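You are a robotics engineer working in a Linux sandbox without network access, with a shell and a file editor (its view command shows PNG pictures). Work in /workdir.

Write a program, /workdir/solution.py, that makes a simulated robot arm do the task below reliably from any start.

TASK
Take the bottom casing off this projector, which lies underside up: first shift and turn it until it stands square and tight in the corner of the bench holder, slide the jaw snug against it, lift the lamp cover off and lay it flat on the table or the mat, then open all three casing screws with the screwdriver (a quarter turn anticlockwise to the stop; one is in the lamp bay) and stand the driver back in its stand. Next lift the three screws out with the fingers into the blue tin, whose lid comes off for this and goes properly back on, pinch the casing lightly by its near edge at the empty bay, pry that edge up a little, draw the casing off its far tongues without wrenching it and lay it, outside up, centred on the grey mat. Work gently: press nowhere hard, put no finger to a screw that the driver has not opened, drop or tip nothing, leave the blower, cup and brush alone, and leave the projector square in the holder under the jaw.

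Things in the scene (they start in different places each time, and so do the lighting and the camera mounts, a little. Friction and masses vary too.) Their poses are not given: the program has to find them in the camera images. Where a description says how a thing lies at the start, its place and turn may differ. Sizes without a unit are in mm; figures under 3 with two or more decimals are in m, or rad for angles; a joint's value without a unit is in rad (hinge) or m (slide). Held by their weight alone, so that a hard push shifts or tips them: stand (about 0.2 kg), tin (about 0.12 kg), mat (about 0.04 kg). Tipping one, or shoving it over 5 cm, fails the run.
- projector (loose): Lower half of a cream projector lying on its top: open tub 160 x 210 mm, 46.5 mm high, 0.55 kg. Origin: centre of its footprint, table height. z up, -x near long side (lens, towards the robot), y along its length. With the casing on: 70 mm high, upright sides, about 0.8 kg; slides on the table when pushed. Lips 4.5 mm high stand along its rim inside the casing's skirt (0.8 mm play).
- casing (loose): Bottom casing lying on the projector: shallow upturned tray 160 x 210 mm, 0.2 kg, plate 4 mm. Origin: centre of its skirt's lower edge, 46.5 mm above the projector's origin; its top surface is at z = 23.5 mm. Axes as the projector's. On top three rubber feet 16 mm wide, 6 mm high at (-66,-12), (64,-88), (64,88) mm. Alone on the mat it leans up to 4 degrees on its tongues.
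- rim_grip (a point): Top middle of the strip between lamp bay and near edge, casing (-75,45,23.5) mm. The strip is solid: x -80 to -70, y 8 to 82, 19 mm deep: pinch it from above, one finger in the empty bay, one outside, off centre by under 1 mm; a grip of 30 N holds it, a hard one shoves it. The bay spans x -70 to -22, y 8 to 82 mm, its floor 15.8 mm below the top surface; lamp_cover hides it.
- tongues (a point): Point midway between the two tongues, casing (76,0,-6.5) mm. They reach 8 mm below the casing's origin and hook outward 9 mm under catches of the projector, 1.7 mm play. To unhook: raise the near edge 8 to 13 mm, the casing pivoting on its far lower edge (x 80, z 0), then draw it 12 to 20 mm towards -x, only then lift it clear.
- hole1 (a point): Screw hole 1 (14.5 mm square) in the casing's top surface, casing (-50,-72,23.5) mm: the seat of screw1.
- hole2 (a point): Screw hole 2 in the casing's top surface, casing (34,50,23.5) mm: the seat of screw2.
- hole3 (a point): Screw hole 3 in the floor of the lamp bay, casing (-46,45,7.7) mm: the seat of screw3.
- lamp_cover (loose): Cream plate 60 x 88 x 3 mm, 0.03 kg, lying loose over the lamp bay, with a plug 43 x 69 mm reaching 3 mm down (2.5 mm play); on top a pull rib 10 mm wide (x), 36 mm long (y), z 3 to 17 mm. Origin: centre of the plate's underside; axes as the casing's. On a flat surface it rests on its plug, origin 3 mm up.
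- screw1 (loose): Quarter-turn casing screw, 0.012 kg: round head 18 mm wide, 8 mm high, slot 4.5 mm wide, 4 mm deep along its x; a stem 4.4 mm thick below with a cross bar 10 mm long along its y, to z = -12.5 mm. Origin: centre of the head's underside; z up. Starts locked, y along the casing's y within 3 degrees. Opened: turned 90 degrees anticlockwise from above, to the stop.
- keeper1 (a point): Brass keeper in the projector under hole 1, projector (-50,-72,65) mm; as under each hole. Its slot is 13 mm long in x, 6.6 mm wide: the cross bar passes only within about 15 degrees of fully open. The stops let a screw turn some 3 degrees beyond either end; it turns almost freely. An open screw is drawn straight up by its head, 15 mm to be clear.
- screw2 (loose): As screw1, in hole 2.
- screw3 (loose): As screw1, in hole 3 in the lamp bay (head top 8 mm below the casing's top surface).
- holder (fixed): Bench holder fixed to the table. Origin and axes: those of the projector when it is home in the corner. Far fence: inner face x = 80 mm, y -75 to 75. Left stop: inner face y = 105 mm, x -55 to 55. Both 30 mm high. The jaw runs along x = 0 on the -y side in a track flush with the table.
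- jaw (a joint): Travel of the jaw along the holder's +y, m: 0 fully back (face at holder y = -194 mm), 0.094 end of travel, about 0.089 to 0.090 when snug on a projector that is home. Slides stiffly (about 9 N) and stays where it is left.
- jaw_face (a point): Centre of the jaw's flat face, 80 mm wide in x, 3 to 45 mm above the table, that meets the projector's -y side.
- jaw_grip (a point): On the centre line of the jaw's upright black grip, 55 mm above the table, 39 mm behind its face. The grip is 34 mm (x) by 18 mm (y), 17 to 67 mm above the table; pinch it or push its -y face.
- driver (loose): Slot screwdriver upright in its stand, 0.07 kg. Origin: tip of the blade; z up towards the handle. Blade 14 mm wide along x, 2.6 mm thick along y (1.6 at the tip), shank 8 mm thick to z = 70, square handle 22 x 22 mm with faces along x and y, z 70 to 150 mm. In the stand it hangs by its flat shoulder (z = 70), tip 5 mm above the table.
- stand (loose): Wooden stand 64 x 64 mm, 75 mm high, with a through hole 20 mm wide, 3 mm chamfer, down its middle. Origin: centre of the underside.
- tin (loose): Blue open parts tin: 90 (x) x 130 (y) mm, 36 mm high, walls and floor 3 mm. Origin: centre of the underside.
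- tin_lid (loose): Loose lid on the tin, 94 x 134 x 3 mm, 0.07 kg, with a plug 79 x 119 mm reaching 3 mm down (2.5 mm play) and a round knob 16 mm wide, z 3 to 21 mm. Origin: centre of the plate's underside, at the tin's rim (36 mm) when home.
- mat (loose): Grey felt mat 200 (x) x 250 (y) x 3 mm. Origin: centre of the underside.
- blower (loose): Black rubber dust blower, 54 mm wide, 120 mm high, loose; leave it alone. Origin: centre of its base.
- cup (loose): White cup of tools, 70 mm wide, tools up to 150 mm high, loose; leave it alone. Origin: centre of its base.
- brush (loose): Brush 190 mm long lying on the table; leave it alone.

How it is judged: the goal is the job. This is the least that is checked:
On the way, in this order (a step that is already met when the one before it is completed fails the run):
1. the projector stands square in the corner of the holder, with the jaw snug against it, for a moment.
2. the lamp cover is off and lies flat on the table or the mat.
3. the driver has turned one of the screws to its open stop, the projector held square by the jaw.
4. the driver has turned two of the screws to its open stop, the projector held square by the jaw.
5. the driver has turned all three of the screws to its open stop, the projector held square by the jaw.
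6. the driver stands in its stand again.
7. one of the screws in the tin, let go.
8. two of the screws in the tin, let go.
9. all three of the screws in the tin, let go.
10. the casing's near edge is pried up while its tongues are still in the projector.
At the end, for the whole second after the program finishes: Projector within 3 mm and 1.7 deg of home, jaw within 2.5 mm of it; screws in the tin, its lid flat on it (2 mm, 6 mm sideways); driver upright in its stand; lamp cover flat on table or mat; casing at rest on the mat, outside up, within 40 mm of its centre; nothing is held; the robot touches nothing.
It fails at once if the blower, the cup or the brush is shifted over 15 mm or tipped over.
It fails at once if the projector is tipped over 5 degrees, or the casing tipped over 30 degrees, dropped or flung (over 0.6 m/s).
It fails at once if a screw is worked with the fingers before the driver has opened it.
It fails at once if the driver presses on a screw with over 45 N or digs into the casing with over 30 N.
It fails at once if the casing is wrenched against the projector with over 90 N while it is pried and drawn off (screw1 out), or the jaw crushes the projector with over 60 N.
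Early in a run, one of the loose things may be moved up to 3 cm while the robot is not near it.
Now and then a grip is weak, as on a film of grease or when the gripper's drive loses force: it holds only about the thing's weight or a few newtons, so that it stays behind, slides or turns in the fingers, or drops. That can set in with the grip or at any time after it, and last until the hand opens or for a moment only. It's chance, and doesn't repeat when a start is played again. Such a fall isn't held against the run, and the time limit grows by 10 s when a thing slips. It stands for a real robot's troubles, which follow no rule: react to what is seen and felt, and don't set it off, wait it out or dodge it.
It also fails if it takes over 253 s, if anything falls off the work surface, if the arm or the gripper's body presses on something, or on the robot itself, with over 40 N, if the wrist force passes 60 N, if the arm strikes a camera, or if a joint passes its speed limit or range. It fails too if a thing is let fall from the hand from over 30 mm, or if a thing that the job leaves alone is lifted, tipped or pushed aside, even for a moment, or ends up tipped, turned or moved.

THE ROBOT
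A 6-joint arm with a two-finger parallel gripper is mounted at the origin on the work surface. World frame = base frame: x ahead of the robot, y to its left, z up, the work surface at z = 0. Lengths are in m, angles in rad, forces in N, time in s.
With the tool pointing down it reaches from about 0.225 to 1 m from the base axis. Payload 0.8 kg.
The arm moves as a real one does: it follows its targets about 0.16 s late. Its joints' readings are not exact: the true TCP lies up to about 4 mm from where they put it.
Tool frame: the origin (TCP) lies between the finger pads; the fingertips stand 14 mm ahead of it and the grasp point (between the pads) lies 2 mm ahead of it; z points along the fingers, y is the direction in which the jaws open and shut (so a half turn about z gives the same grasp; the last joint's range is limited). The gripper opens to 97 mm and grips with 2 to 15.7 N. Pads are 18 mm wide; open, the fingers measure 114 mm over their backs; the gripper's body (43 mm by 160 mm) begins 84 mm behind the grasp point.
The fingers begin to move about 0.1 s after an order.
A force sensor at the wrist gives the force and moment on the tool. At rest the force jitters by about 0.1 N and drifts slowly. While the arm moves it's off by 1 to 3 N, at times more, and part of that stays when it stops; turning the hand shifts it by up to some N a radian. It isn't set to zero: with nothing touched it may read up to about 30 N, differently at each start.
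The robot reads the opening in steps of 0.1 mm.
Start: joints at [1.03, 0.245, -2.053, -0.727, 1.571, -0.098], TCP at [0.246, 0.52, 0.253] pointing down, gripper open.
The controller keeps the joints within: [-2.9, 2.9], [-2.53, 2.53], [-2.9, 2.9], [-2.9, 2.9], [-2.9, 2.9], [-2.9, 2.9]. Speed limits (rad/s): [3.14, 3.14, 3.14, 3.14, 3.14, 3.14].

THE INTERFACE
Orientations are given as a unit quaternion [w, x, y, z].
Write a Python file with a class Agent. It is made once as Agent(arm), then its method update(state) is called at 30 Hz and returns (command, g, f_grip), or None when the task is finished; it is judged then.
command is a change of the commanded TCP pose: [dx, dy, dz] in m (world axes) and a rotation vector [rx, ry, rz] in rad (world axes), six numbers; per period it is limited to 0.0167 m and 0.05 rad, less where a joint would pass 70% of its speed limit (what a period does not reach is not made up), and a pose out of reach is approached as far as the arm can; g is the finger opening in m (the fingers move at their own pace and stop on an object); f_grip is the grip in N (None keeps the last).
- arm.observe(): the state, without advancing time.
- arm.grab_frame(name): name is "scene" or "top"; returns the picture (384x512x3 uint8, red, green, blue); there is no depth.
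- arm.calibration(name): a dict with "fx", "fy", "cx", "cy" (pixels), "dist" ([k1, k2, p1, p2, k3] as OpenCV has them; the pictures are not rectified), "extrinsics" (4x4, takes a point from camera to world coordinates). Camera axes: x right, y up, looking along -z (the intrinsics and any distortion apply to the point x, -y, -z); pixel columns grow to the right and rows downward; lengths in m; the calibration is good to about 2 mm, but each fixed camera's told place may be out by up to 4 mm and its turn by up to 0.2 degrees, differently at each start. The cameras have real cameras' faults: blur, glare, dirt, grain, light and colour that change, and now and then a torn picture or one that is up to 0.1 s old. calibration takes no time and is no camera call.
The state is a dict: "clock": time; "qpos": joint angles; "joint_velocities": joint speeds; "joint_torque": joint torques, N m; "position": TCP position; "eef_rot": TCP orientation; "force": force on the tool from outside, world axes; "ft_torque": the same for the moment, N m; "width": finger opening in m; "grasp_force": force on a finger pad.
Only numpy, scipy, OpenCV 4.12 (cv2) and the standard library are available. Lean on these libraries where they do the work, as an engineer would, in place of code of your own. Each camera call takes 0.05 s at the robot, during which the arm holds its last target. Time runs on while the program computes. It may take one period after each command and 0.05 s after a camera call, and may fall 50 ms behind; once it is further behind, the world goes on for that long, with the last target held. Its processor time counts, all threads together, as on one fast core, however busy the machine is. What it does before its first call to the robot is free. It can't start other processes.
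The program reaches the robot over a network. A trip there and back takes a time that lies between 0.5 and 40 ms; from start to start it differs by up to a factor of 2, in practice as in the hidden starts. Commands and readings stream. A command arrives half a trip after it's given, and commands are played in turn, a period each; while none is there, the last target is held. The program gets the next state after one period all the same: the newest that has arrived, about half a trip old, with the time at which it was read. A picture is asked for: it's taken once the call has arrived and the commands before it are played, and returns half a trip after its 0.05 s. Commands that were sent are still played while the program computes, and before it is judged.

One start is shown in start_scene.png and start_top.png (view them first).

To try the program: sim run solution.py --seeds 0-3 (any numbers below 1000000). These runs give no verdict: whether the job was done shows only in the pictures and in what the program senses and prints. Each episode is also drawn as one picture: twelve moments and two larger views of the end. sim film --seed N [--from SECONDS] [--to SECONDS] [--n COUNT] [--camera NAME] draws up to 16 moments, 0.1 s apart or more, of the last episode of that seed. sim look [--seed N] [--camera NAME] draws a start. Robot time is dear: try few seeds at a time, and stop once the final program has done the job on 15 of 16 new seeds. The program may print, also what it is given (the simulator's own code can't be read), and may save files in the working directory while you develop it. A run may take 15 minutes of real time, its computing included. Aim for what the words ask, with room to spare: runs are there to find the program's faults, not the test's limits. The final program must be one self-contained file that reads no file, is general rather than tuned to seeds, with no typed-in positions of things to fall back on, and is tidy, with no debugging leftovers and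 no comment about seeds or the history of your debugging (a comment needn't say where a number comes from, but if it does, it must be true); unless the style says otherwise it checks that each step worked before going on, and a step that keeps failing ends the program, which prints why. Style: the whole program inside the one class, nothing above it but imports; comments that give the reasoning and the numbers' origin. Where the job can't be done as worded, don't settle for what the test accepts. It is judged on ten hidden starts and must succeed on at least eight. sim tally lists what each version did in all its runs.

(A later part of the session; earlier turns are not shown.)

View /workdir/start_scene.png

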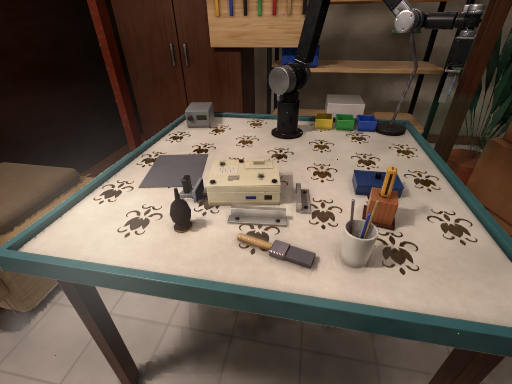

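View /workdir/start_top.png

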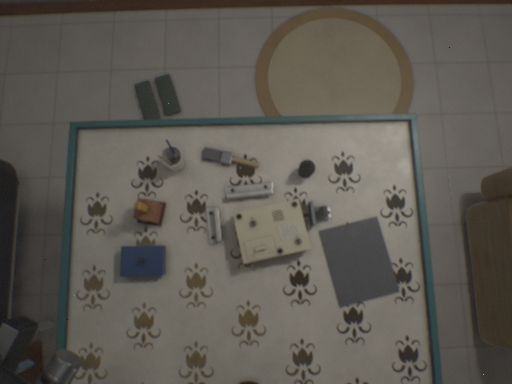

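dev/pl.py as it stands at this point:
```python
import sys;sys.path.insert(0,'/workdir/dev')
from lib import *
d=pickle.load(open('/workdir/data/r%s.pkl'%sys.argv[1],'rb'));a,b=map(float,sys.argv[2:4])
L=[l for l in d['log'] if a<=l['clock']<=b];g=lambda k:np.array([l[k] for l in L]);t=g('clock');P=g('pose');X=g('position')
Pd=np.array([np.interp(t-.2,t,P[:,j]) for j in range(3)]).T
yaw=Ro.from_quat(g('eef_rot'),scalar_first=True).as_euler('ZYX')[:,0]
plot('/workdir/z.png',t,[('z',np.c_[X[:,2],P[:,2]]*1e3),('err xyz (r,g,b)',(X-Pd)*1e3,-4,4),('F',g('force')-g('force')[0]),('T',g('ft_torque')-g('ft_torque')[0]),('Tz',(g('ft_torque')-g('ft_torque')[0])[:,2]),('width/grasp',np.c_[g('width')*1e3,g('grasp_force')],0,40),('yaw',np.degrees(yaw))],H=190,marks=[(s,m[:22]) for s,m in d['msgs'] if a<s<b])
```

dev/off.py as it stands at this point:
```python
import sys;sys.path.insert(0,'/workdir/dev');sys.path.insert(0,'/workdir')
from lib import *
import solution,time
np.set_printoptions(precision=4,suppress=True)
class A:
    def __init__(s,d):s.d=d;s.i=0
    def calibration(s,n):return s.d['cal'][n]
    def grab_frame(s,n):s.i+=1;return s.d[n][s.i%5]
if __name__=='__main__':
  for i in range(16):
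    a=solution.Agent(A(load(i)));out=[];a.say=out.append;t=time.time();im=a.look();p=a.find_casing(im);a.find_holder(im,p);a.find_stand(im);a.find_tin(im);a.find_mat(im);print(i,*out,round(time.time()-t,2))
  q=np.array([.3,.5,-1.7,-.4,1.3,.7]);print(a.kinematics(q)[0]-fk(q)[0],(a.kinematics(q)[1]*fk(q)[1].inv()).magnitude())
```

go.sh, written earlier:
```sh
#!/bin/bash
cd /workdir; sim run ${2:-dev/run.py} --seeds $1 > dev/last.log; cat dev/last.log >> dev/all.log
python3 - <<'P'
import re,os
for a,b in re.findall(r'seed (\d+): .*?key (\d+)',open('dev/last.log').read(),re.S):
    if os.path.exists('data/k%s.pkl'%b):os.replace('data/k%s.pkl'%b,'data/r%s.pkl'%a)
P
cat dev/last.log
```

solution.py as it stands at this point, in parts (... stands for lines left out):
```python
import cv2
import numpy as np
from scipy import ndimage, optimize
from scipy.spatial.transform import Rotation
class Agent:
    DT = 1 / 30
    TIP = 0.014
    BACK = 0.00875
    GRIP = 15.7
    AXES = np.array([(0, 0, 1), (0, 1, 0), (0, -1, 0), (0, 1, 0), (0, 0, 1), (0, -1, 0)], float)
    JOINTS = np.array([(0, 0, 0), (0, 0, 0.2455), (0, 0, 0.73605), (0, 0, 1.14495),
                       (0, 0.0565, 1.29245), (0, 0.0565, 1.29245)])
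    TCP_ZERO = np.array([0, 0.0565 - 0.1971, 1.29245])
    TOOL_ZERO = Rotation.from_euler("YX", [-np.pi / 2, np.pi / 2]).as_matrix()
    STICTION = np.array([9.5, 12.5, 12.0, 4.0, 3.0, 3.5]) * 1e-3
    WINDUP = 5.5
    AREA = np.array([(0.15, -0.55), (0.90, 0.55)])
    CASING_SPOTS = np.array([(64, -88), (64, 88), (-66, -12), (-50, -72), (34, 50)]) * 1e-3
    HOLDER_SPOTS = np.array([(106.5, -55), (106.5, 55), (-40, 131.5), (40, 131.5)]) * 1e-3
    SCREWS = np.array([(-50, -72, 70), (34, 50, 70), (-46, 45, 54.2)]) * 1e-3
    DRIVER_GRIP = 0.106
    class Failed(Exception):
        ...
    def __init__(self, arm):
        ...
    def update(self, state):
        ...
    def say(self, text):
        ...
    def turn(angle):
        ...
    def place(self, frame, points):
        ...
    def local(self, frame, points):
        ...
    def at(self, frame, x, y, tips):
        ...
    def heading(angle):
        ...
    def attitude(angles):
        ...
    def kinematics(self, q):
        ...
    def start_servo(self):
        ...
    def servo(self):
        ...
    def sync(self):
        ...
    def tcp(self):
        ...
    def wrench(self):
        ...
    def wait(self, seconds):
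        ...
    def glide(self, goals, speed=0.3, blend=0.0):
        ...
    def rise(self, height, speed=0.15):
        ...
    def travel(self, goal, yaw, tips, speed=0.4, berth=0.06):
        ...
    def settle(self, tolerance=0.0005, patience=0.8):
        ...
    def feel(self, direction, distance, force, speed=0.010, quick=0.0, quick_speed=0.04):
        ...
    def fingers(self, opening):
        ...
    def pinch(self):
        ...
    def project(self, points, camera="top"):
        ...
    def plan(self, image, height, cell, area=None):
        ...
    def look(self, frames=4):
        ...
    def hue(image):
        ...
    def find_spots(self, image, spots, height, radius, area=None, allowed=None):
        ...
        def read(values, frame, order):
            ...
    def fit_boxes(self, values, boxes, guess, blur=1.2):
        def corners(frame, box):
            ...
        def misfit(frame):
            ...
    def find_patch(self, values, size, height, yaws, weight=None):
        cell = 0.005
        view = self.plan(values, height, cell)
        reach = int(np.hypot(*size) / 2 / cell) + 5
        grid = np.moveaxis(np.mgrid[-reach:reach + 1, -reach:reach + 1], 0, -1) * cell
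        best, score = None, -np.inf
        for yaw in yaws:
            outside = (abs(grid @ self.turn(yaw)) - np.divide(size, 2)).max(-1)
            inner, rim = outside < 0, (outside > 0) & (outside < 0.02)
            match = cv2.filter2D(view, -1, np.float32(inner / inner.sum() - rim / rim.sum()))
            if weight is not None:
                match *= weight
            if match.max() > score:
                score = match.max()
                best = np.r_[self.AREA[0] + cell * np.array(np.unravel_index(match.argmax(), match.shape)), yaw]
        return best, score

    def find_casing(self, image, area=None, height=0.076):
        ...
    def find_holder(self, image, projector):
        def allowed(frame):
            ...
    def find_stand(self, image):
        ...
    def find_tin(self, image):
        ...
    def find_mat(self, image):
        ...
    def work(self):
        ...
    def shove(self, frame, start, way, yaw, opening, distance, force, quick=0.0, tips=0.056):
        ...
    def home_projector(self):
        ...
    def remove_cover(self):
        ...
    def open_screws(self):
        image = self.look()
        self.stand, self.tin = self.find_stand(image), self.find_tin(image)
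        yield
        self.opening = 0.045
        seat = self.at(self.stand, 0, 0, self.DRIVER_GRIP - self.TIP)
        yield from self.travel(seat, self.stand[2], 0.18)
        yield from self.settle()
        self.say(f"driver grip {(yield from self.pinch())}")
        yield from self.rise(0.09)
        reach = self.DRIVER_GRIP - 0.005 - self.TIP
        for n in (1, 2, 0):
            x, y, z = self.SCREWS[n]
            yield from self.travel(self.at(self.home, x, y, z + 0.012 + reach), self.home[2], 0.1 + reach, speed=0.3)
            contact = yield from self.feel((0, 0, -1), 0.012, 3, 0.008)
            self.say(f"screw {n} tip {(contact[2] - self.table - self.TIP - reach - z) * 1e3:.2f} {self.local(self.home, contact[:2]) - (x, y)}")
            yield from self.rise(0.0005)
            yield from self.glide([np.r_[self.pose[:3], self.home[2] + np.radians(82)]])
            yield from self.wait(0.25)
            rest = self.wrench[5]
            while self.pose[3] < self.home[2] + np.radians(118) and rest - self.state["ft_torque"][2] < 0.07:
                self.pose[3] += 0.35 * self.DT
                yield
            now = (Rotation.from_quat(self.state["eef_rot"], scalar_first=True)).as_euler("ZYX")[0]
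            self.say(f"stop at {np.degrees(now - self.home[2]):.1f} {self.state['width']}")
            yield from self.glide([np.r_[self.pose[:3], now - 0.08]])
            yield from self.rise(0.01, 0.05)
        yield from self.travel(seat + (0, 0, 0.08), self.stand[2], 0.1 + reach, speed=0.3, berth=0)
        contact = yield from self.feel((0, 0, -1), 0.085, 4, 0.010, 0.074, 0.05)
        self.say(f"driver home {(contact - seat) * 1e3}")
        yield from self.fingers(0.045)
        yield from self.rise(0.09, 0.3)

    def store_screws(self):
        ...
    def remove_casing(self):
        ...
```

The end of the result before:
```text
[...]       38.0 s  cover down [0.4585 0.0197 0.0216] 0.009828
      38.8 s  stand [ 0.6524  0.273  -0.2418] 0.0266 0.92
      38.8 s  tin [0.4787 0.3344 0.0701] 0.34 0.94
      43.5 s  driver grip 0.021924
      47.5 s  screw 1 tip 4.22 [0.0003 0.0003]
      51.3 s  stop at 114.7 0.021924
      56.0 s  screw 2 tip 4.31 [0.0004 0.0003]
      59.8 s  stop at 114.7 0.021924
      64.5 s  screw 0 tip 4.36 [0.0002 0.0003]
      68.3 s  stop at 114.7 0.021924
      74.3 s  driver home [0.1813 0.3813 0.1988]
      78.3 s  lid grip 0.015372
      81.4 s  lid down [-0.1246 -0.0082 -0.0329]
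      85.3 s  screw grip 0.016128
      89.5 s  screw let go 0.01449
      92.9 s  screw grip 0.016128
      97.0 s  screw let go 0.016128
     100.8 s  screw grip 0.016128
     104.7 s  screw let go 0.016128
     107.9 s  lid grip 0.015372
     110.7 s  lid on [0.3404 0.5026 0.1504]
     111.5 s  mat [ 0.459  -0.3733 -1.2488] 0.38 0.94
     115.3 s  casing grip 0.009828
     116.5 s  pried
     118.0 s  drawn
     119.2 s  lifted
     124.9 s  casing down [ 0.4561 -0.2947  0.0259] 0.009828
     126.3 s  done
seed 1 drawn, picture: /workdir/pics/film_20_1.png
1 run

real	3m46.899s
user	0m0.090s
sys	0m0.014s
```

```bash
cd /workdir; python3 dev/pl.py 1 42 70; cp z.png z1.png;  python3 dev/pl.py 1 83 127
```

View /workdir/z1.png

View /workdir/z.png

View /workdir/pics/film_20_1.png

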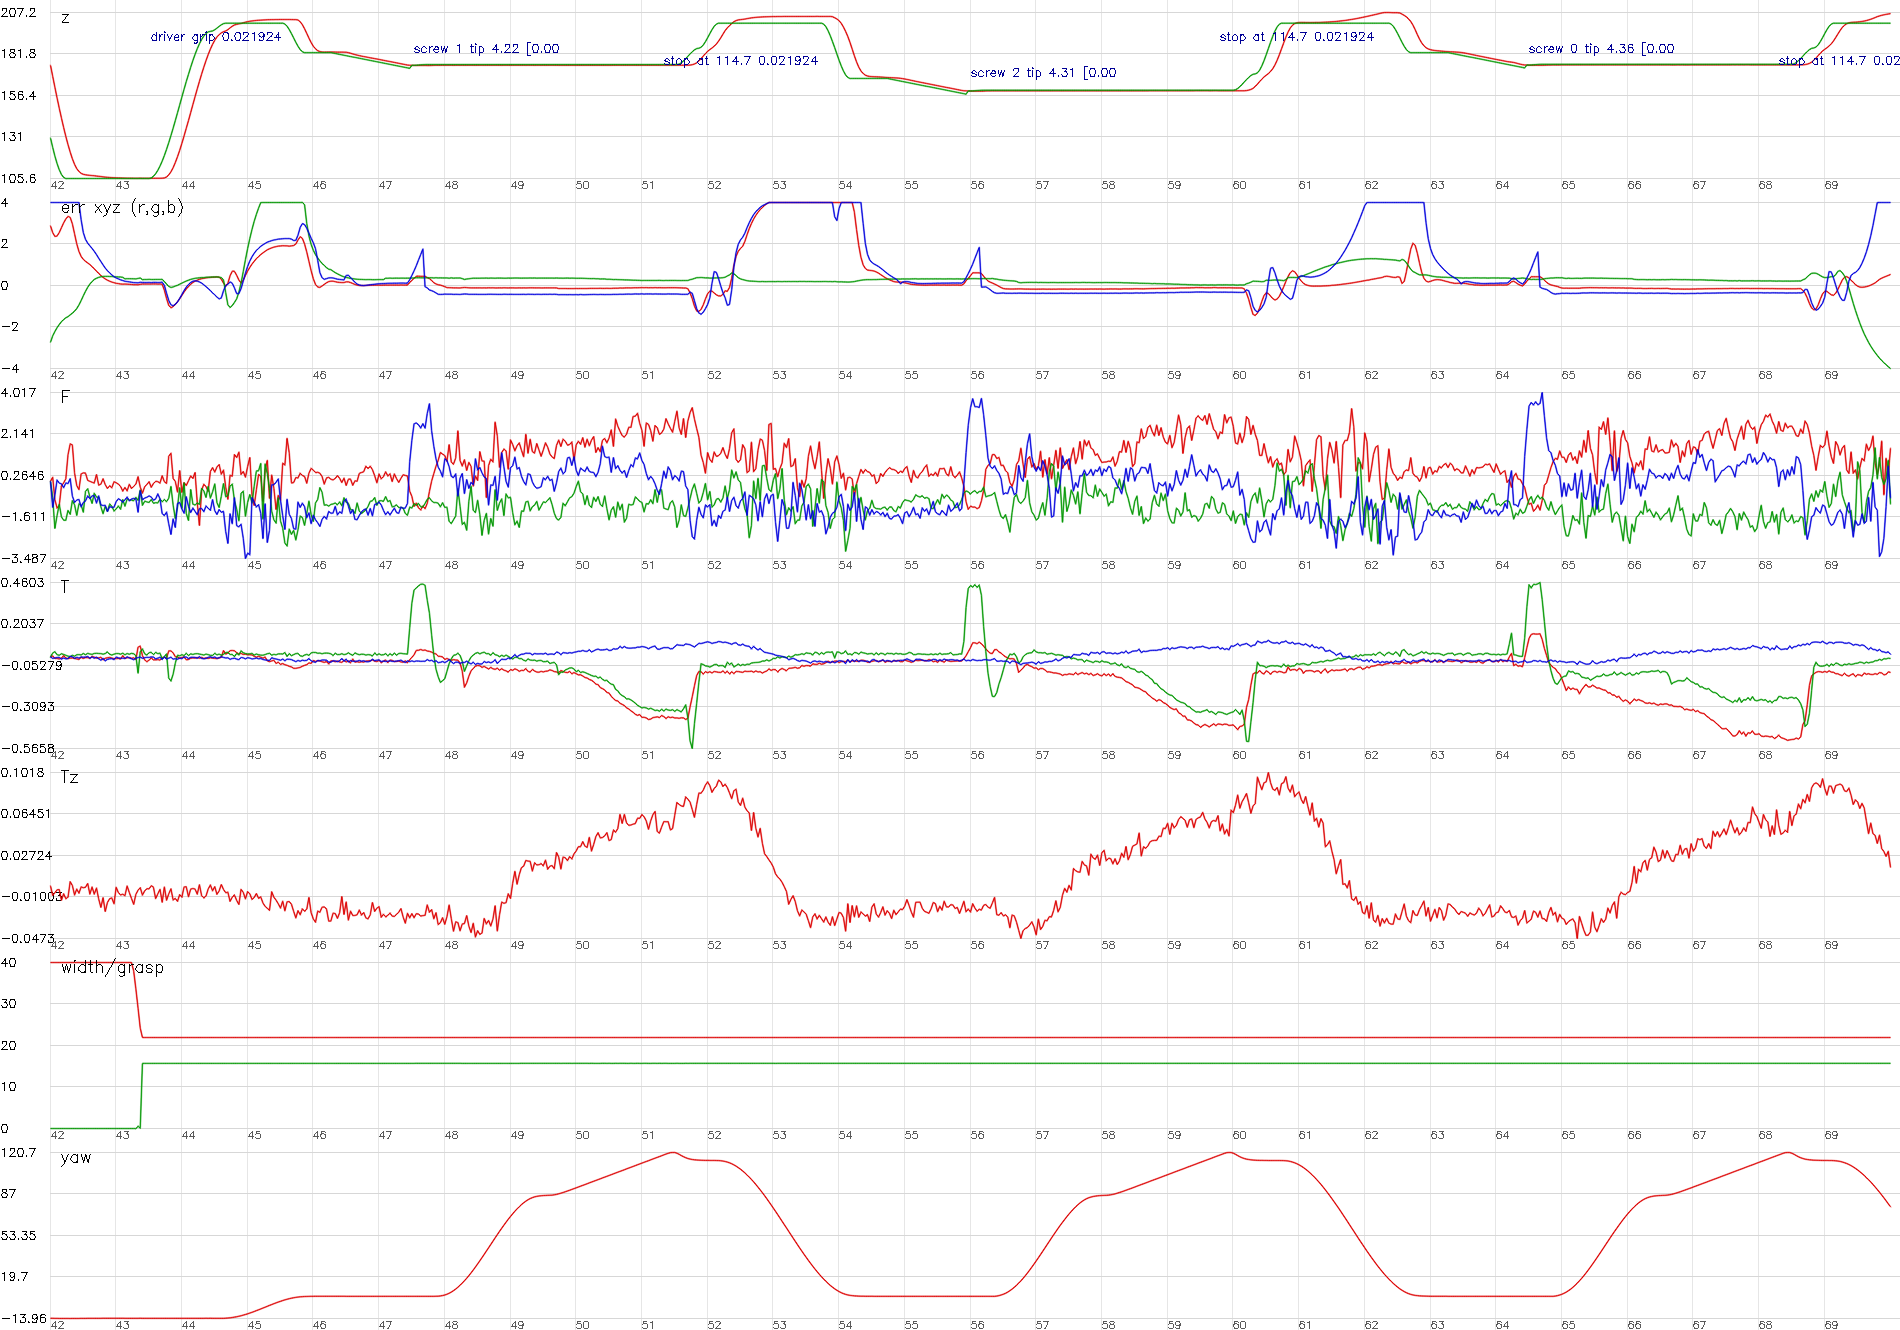

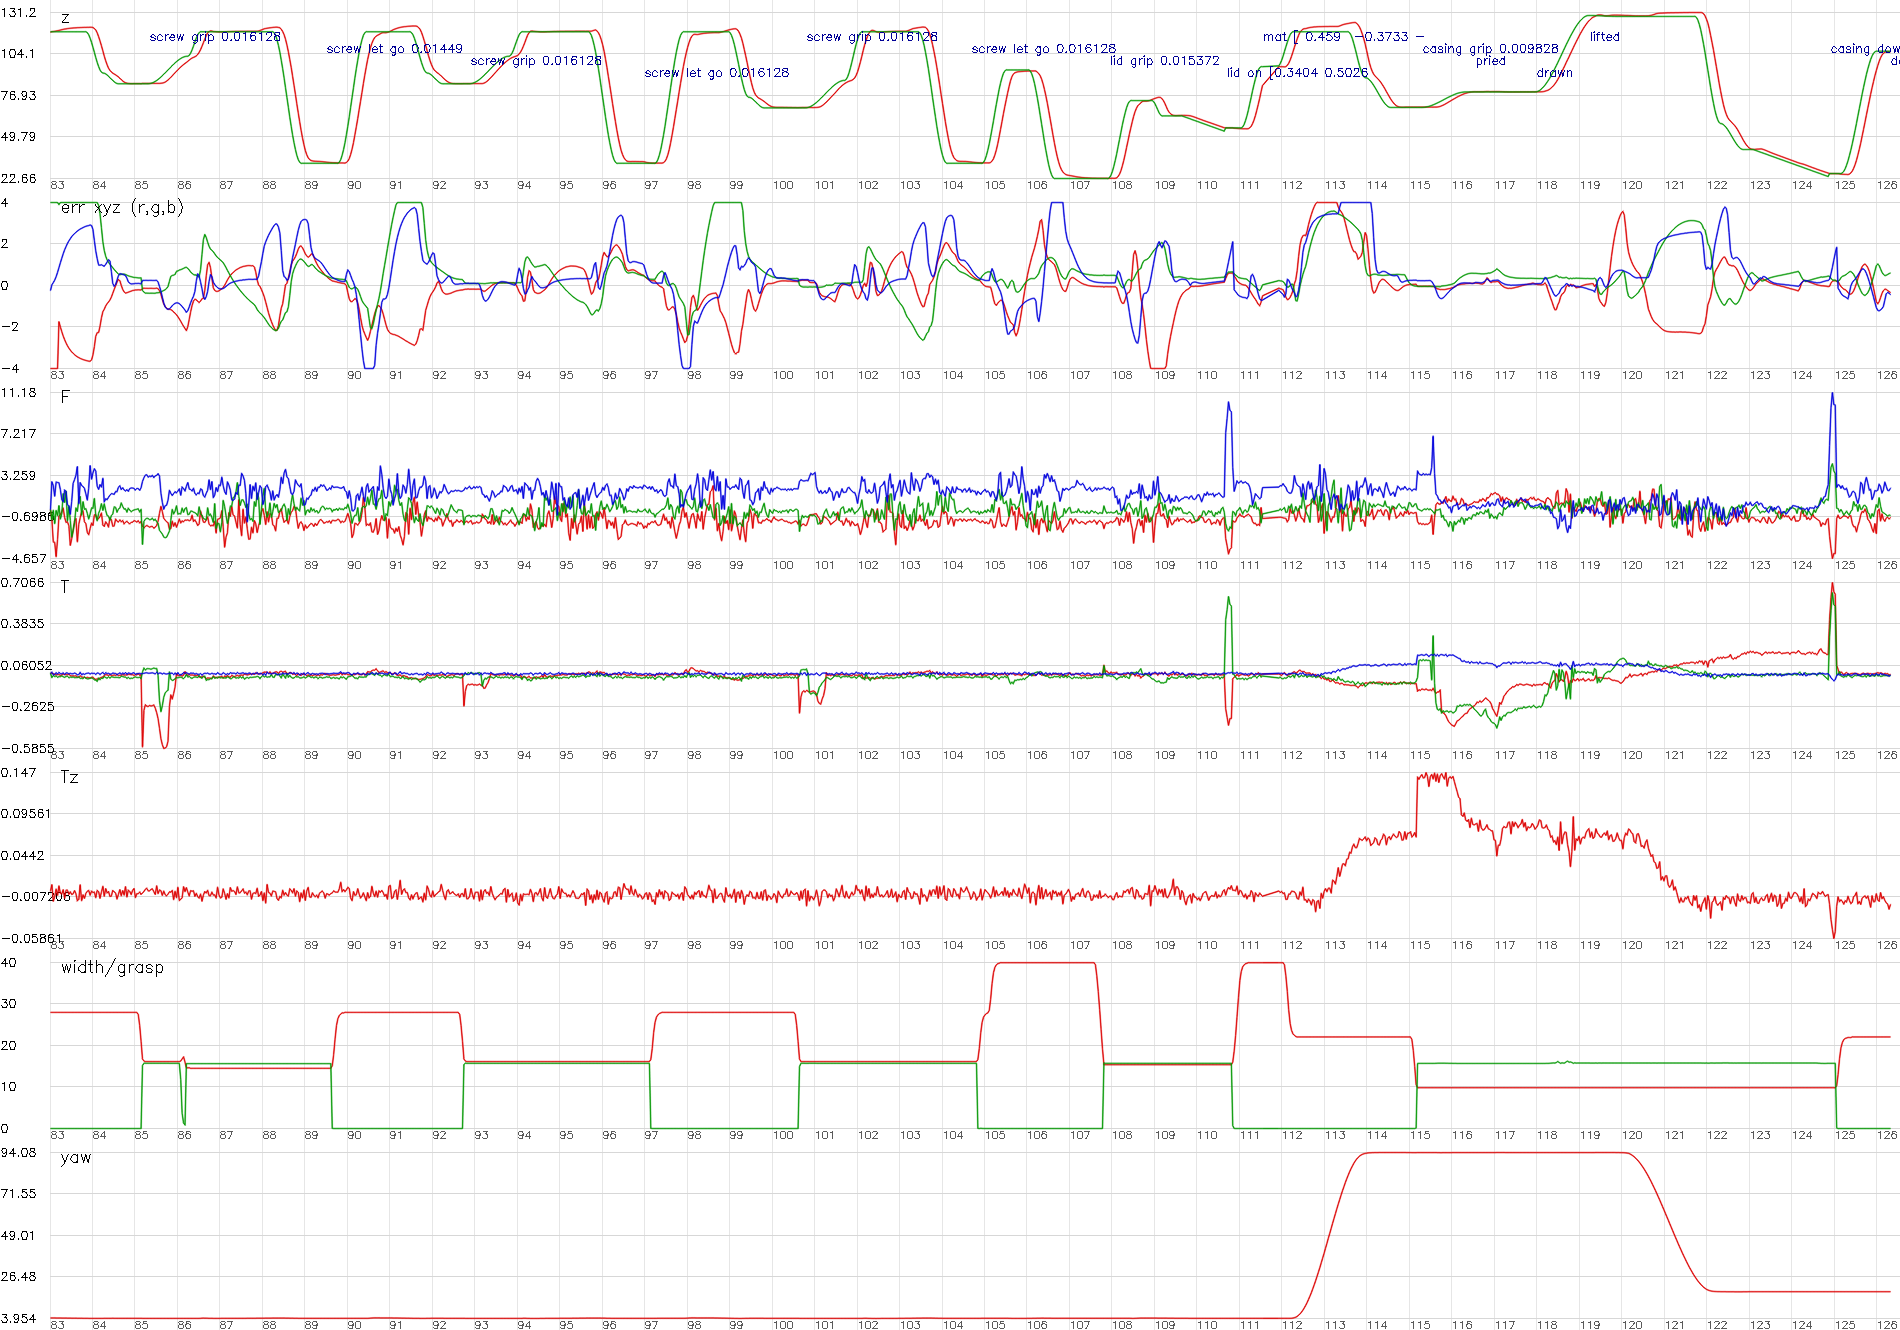

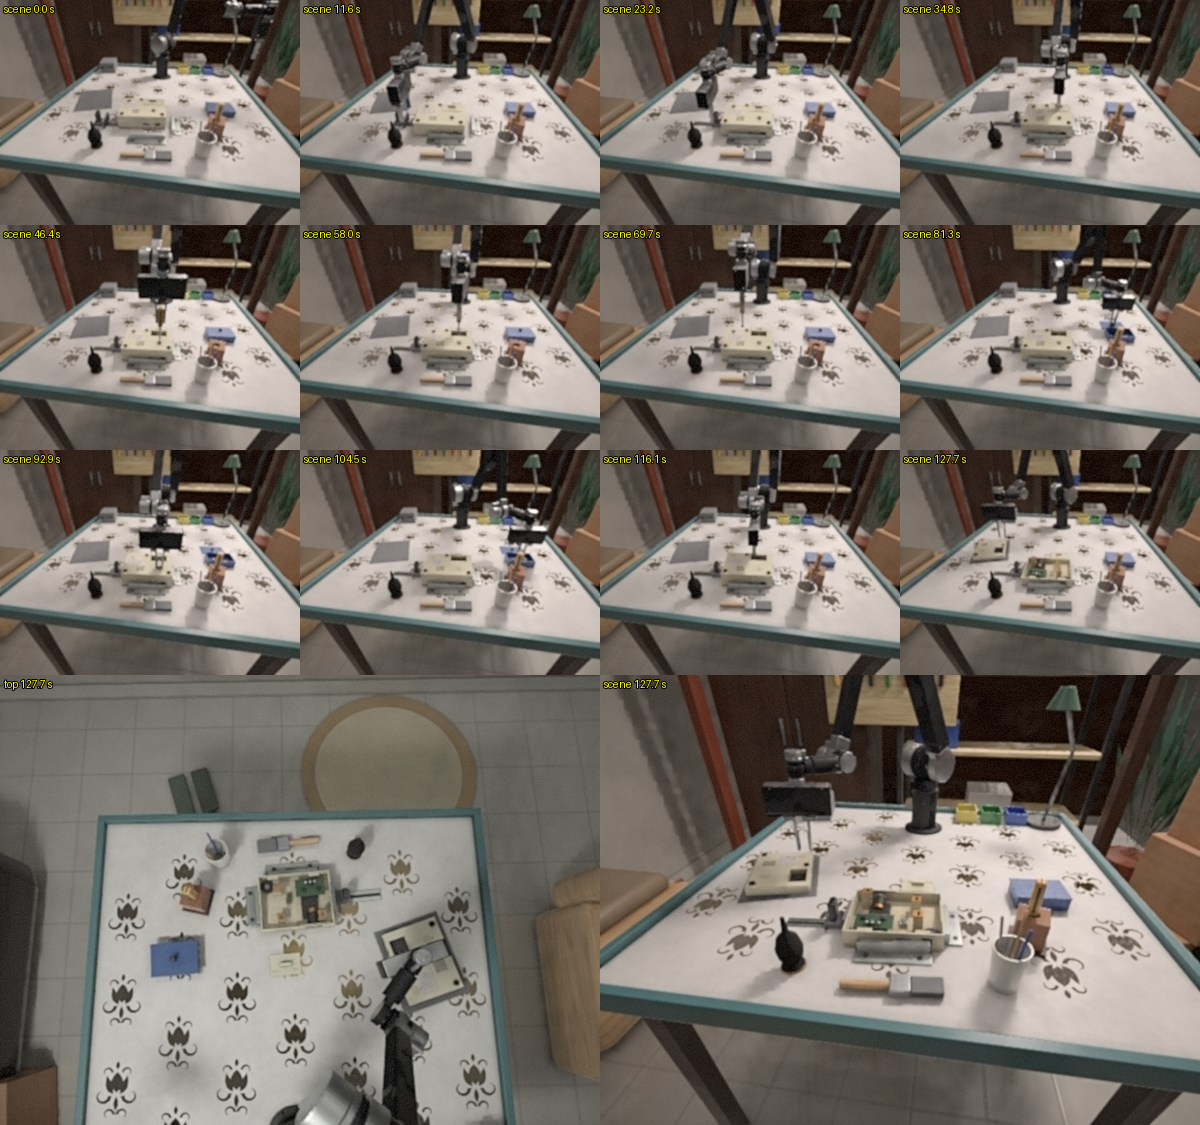

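```bash
cd /workdir; python3 - <<'E'
s=open('solution.py').read()
a=s.index("            outside = (abs(grid @");b=s.index("            if weight is not None")
s=s[:a]+"""            offset = grid @ self.turn(yaw)
            outside = abs(offset) - np.divide(size, 2)
            steps = []
            for axis, sign in ((0, 1), (0, -1), (1, 1), (1, -1)):
                band = (abs(outside[..., axis]) < 0.015) & (outside[..., 1 - axis] < 0) & (offset[..., axis] * sign > 0)
                inner, outer = band & (outside[..., axis] < 0), band & (outside[..., axis] > 0)
                steps.append(cv2.filter2D(view, -1, np.float32(inner / inner.sum() - outer / outer.sum())))
            match = np.sqrt(np.clip(steps, 0, None)).mean(0) ** 2
"""+s[b:]
s=s.replace("yield from self.rise(0.0005)","yield from self.rise(0.0015 if n else 0.0)")
s=s.replace("np.radians(118) and rest - self.state[\"ft_torque\"][2] < 0.07","np.radians(130 if n == 1 else 112) and rest - self.state[\"ft_torque\"][2] < 0.04")
s=s.replace("np.radians(82)","np.radians(75)")
open('solution.py','w').write(s)
E
OMP_NUM_THREADS=1 python3 dev/off.py | sed 's/.*stand/stand/'; time dev/go.sh 3,6,11,13 || true
```

```text
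stand [0.5884 0.2582 0.056 ] 0.0095 0.68 tin [ 0.445   0.3847 -0.1826] 0.30 0.92 mat [ 0.4779 -0.3891 -1.2955] 0.24 0.76 0.57
stand [ 0.6464  0.2808 -0.2451] 0.0208 0.91 tin [0.4728 0.3422 0.0714] 0.27 0.93 mat [ 0.4286 -0.3566 -1.2455] 0.32 0.95 0.54
stand [ 0.6495  0.2538 -0.0291] 0.0206 0.91 tin [0.4576 0.3151 0.0877] 0.26 0.92 mat [ 0.4781 -0.325  -1.2764] 0.33 0.81 0.57
stand [ 0.6019  0.2671 -0.1326] 0.0182 0.94 tin [0.4226 0.302  0.0842] 0.36 0.95 mat [ 0.5122 -0.3765 -1.3501] 0.17 0.66 0.56
stand [ 0.5742  0.2618 -0.0071] 0.0167 0.94 tin [0.4291 0.3246 0.2224] 0.40 0.96 mat [ 0.5109 -0.3683 -1.3615] 0.30 0.81 0.54
stand [0.6375 0.2114 0.1473] 0.0084 0.83 tin [0.4183 0.3177 0.0023] 0.28 0.94 mat [ 0.4569 -0.3507 -1.226 ] 0.22 0.58 0.56
stand [0.4655 0.3198 0.2594] 0.0168 0.88 tin [ 0.6119  0.2682 -0.031 ] 0.35 0.93 mat [ 0.4892 -0.3425 -1.1975] 0.26 0.71 0.63
stand [ 0.6295  0.2466 -0.0664] 0.0136 0.90 tin [ 0.4743  0.2828 -0.2315] 0.39 0.98 mat [ 0.4179 -0.407  -1.2921] 0.26 0.91 0.55
stand [ 0.602   0.1844 -0.0609] 0.0153 0.82 tin [ 0.4489  0.2996 -0.191 ] 0.38 0.96 mat [ 0.4465 -0.4178 -1.5164] 0.23 0.91 0.58
stand [ 0.6513  0.2646 -0.1976] 0.0178 0.85 tin [ 0.4897  0.2627 -0.0084] 0.34 0.93 mat [ 0.4814 -0.3428 -1.2471] 0.16 0.62 0.59
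stand [ 0.6535  0.2636 -0.1944] 0.0237 0.91 tin [0.4923 0.2834 0.1912] 0.39 0.97 mat [ 0.5098 -0.3282 -1.3989] 0.23 0.81 0.58
stand [0.4952 0.2894 0.104 ] 0.0169 0.91 tin [ 0.6556  0.2678 -0.2157] 0.34 0.97 mat [ 0.4445 -0.3577 -1.2527] 0.15 0.68 0.54
stand [ 0.6484  0.2747 -0.2583] 0.0240 0.96 tin [0.4534 0.31   0.1342] 0.33 0.94 mat [ 0.4682 -0.336  -1.3275] 0.24 0.80 0.53
stand [0.653  0.2821 0.0837] 0.0072 0.76 tin [0.4179 0.2953 0.1001] 0.15 0.86 mat [ 0.4279 -0.3101 -1.2778] 0.19 0.75 0.59
stand [0.4851 0.3471 0.0937] 0.0144 0.89 tin [0.6312 0.3014 0.2389] 0.31 0.97 mat [ 0.4175 -0.4154 -1.4557] 0.31 0.98 0.54
stand [ 0.6109  0.2598 -0.1631] 0.0188 0.94 tin [ 0.4473  0.2796 -0.219 ] 0.32 0.95 mat [ 0.4243 -0.3377 -1.2281] 0.29 0.74 0.55
[0. 0. 0.] 3.841619456944534e-16
seed 3: ran (131.79 s, 0.6 s of it while the program computed)
  peaks (forces smoothed over 0.04 s; joint_speed as a share of its limit): {'wrist_N': 37.4, 'joint_speed': 0.63}
  printed:
    key 28613
       0.0 s  casing [ 0.5637 -0.0436  0.1486] 0.56
       0.0 s  holder [ 0.6184 -0.0015  0.0144] 0.42
       4.7 s  sync [ 0.2168 -0.0674  0.7201] [-0.3929 -1.9289 -1.1399]
       8.7 s  shove stop [-87.3104 -30.2211]
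      15.3 s  shove stop [   4.4405 -112.4801]
      18.8 s  shove stop [-89.3585   0.5444]
      25.0 s  shove stop [  -0.3359 -163.2371]
      26.4 s  casing [ 0.6173 -0.0015  0.011 ] 0.51
      26.4 s  home vs holder [-1.0791  0.0359] -0.19
      29.7 s  shove stop [ -45.2014 -114.2965]
      32.3 s  home [0.6204 0.0003 0.011 ] shift [3.1304 1.833 ] table -0.3 jaw [   0.8243 -162.539 ]
      35.9 s  cover grip 0.009828
      39.6 s  cover down [0.4403 0.0438 0.0196] 0.009954
      40.4 s  stand [ 0.6051  0.269  -0.1277] 0.0193 0.94
      40.4 s  tin [0.4259 0.3037 0.0822] 0.36 0.95
      45.1 s  driver grip 0.021924
      49.2 s  screw 1 tip 4.06 [0.0005 0.0006]
      53.2 s  stop at 114.4 0.021924
      57.9 s  screw 2 tip 4.22 [0.0003 0.0006]
      61.6 s  stop at 109.0 0.021924
      66.3 s  screw 0 tip 4.25 [0.0003 0.0006]
      69.8 s  stop at 109.0 0.021924
      75.5 s  driver home [0.2598 0.6672 0.1387]
      79.5 s  lid grip 0.015372
      82.6 s  lid down [-0.1245 -0.0096 -0.0331]
      87.0 s  screw grip 0.016254
      91.1 s  screw let go 0.016758
      95.0 s  screw grip 0.016128
      98.9 s  screw let go 0.016002
     102.9 s  screw grip 0.016128
     106.7 s  screw let go 0.016128
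     110.0 s  lid grip 0.015372
     112.3 s  lid on [0.1235 0.5678 3.8599]
     113.2 s  mat [ 0.1488  0.3275 -1.6325] 0.22 0.65
     117.5 s  casing grip 0.009828
     118.7 s  pried
     120.1 s  drawn
     121.4 s  lifted
     129.0 s  casing down [0.1754 0.4015 0.0229] 0.009828
     130.4 s  done
seed 6: ran (127.02 s, 0.54 s of it while the program computed)
  peaks (forces smoothed over 0.04 s; joint_speed as a share of its limit): {'wrist_N': 20.31, 'joint_speed': 0.61}
  printed:
    key 42640
       0.0 s  casing [ 0.5648 -0.02    0.081 ] 0.67
       0.0 s  holder [ 0.6129  0.0129 -0.0203] 0.47
       4.7 s  sync [0.2391 0.0495 0.6881] [-0.2855 -1.9007 -0.9222]
       8.5 s  shove stop [-84.8863 -26.6683]
      14.9 s  shove stop [   6.8196 -113.0585]
      18.4 s  shove stop [-89.2784   0.442 ]
      24.4 s  shove stop [   0.1578 -163.1746]
      25.9 s  casing [ 0.613   0.0135 -0.0229] 0.68
      25.9 s  home vs holder [0.0792 0.5959] -0.15
      29.3 s  shove stop [ -45.0732 -114.4024]
      31.9 s  home [ 0.6175  0.014  -0.0229] shift [4.5139 0.485 ] table -0.3 jaw [   1.1161 -162.4031]
      35.4 s  cover grip 0.009828
      38.9 s  cover down [0.4389 0.0638 0.0216] 0.009828
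      39.7 s  stand [0.47   0.3207 0.2563] 0.0183 0.88
      39.7 s  tin [ 0.6166  0.2683 -0.0289] 0.39 0.95
      44.0 s  driver grip 0.021924
      48.5 s  screw 1 tip 3.93 [0.0002 0.0002]
      53.1 s  stop at 126.9 0.021924
      58.0 s  screw 2 tip 4.02 [0.0003 0.0004]
      61.8 s  stop at 108.9 0.021924
      66.4 s  screw 0 tip 4.09 [0.0001 0.0002]
      69.9 s  stop at 108.8 0.021924
      75.5 s  driver home [0.0616 0.4899 0.0229]
      79.4 s  lid grip 0.015372
      82.3 s  lid down [ 0.0049  0.156  -0.0332]
      86.3 s  screw grip 0.016128
      90.2 s  screw let go 0.016002
      93.3 s  screw grip 0.016002
      97.0 s  screw let go 0.016002
     100.6 s  screw grip 0.016128
     104.2 s  screw let go 0.016128
     107.0 s  lid grip 0.015372
     109.8 s  lid on [-0.0746  0.225   0.5086]
     110.7 s  mat [ 0.5178 -0.3445 -1.1952] 0.26 0.89
     114.5 s  casing grip 0.009828
     115.7 s  pried
     117.1 s  drawn
     118.4 s  lifted
     124.2 s  casing down [ 0.5108 -0.2662  0.0258] 0.009828
     125.7 s  done
seed 11: ran (127.31 s, 0.58 s of it while the program computed)
  peaks (forces smoothed over 0.04 s; joint_speed as a share of its limit): {'wrist_N': 17.47, 'joint_speed': 0.72}
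  printed:
    key 12688
       0.0 s  casing [ 0.518 -0.025  0.169] 0.46
       0.0 s  holder [ 0.5586  0.0271 -0.0854] 0.24
       4.6 s  sync [ 0.288  -0.0997  0.7453] [-0.2641 -2.0042 -1.4799]
       8.2 s  shove stop [-88.341  -35.9393]
      14.7 s  shove stop [  -0.0403 -113.3588]
      19.0 s  shove stop [-82.1519   0.6412]
      25.3 s  shove stop [  -0.5473 -163.0266]
      26.8 s  casing [ 0.5595  0.0278 -0.0837] 0.45
      26.8 s  home vs holder [0.8872 0.7485] 0.10
      30.2 s  shove stop [ -45.1133 -114.4173]
      32.9 s  home [ 0.5669  0.0274 -0.0837] shift [ 7.3721 -0.3164] table -0.2 jaw [  -7.4251 -162.4353]
      36.4 s  cover grip 0.009828
      40.0 s  cover down [0.3916 0.0882 0.0216] 0.009828
      40.7 s  stand [0.5021 0.2897 0.0985] 0.0111 0.89
      40.7 s  tin [ 0.6632  0.2674 -0.2183] 0.31 0.97
      45.2 s  driver grip 0.021924
      49.4 s  screw 1 tip 3.96 [0.0002 0.0006]
      52.8 s  stop at 103.6 0.021924
      57.3 s  screw 2 tip 4.12 [0.0001 0.0006]
      60.8 s  stop at 104.9 0.021924
      65.4 s  screw 0 tip 4.19 [0.0002 0.0005]
      68.9 s  stop at 108.9 0.021924
      74.3 s  driver home [0.1192 0.7032 0.1043]
      78.3 s  lid grip 0.015372
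      81.2 s  lid down [ 0.0342  0.1522 -0.0332]
      85.7 s  screw grip 0.016128
      89.7 s  screw let go 0.016128
      93.2 s  screw grip 0.016002
      96.2 s  screw let go 0.016002
     100.1 s  screw grip 0.016128
     103.8 s  screw let go 0.016128
     107.2 s  lid grip 0.015372
     110.2 s  lid on [0.015  0.6148 0.6911]
     111.0 s  mat [0.4471 0.3086 1.6191] 0.15 0.68
     115.7 s  casing grip 0.009828
     116.9 s  pried
     118.3 s  drawn
     119.5 s  lifted
     124.5 s  casing down [0.4287 0.2332 0.0308] 0.00945
     126.0 s  done
seed 13: ran (18.68 s, 0.14 s of it while the program computed)
  peaks (forces smoothed over 0.04 s; joint_speed as a share of its limit): {'wrist_N': 17.24, 'joint_speed': 0.54}
  printed:
    key 38952
       0.0 s  casing [0.5179 0.0289 0.1867] 0.53
       0.0 s  holder [ 0.5559  0.0639 -0.0426] 0.32
       4.5 s  sync [ 0.3359 -0.0343  0.749 ] [-0.0758 -2.02   -1.3895]
       7.2 s  shove stop [-96.2241 -26.347 ]
      13.5 s  shove stop [  -6.9564 -115.7102]
      17.4 s  giving up: pushed without meeting a stop
seed 3 drawn, picture: /workdir/pics/film_24_3.png
seed 6 drawn, picture: /workdir/pics/film_24_6.png
seed 11 drawn, picture: /workdir/pics/film_24_11.png
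seed 13 drawn, picture: /workdir/pics/film_24_13.png
4 run

real	2m23.331s
user	0m0.043s
sys	0m0.011s
```

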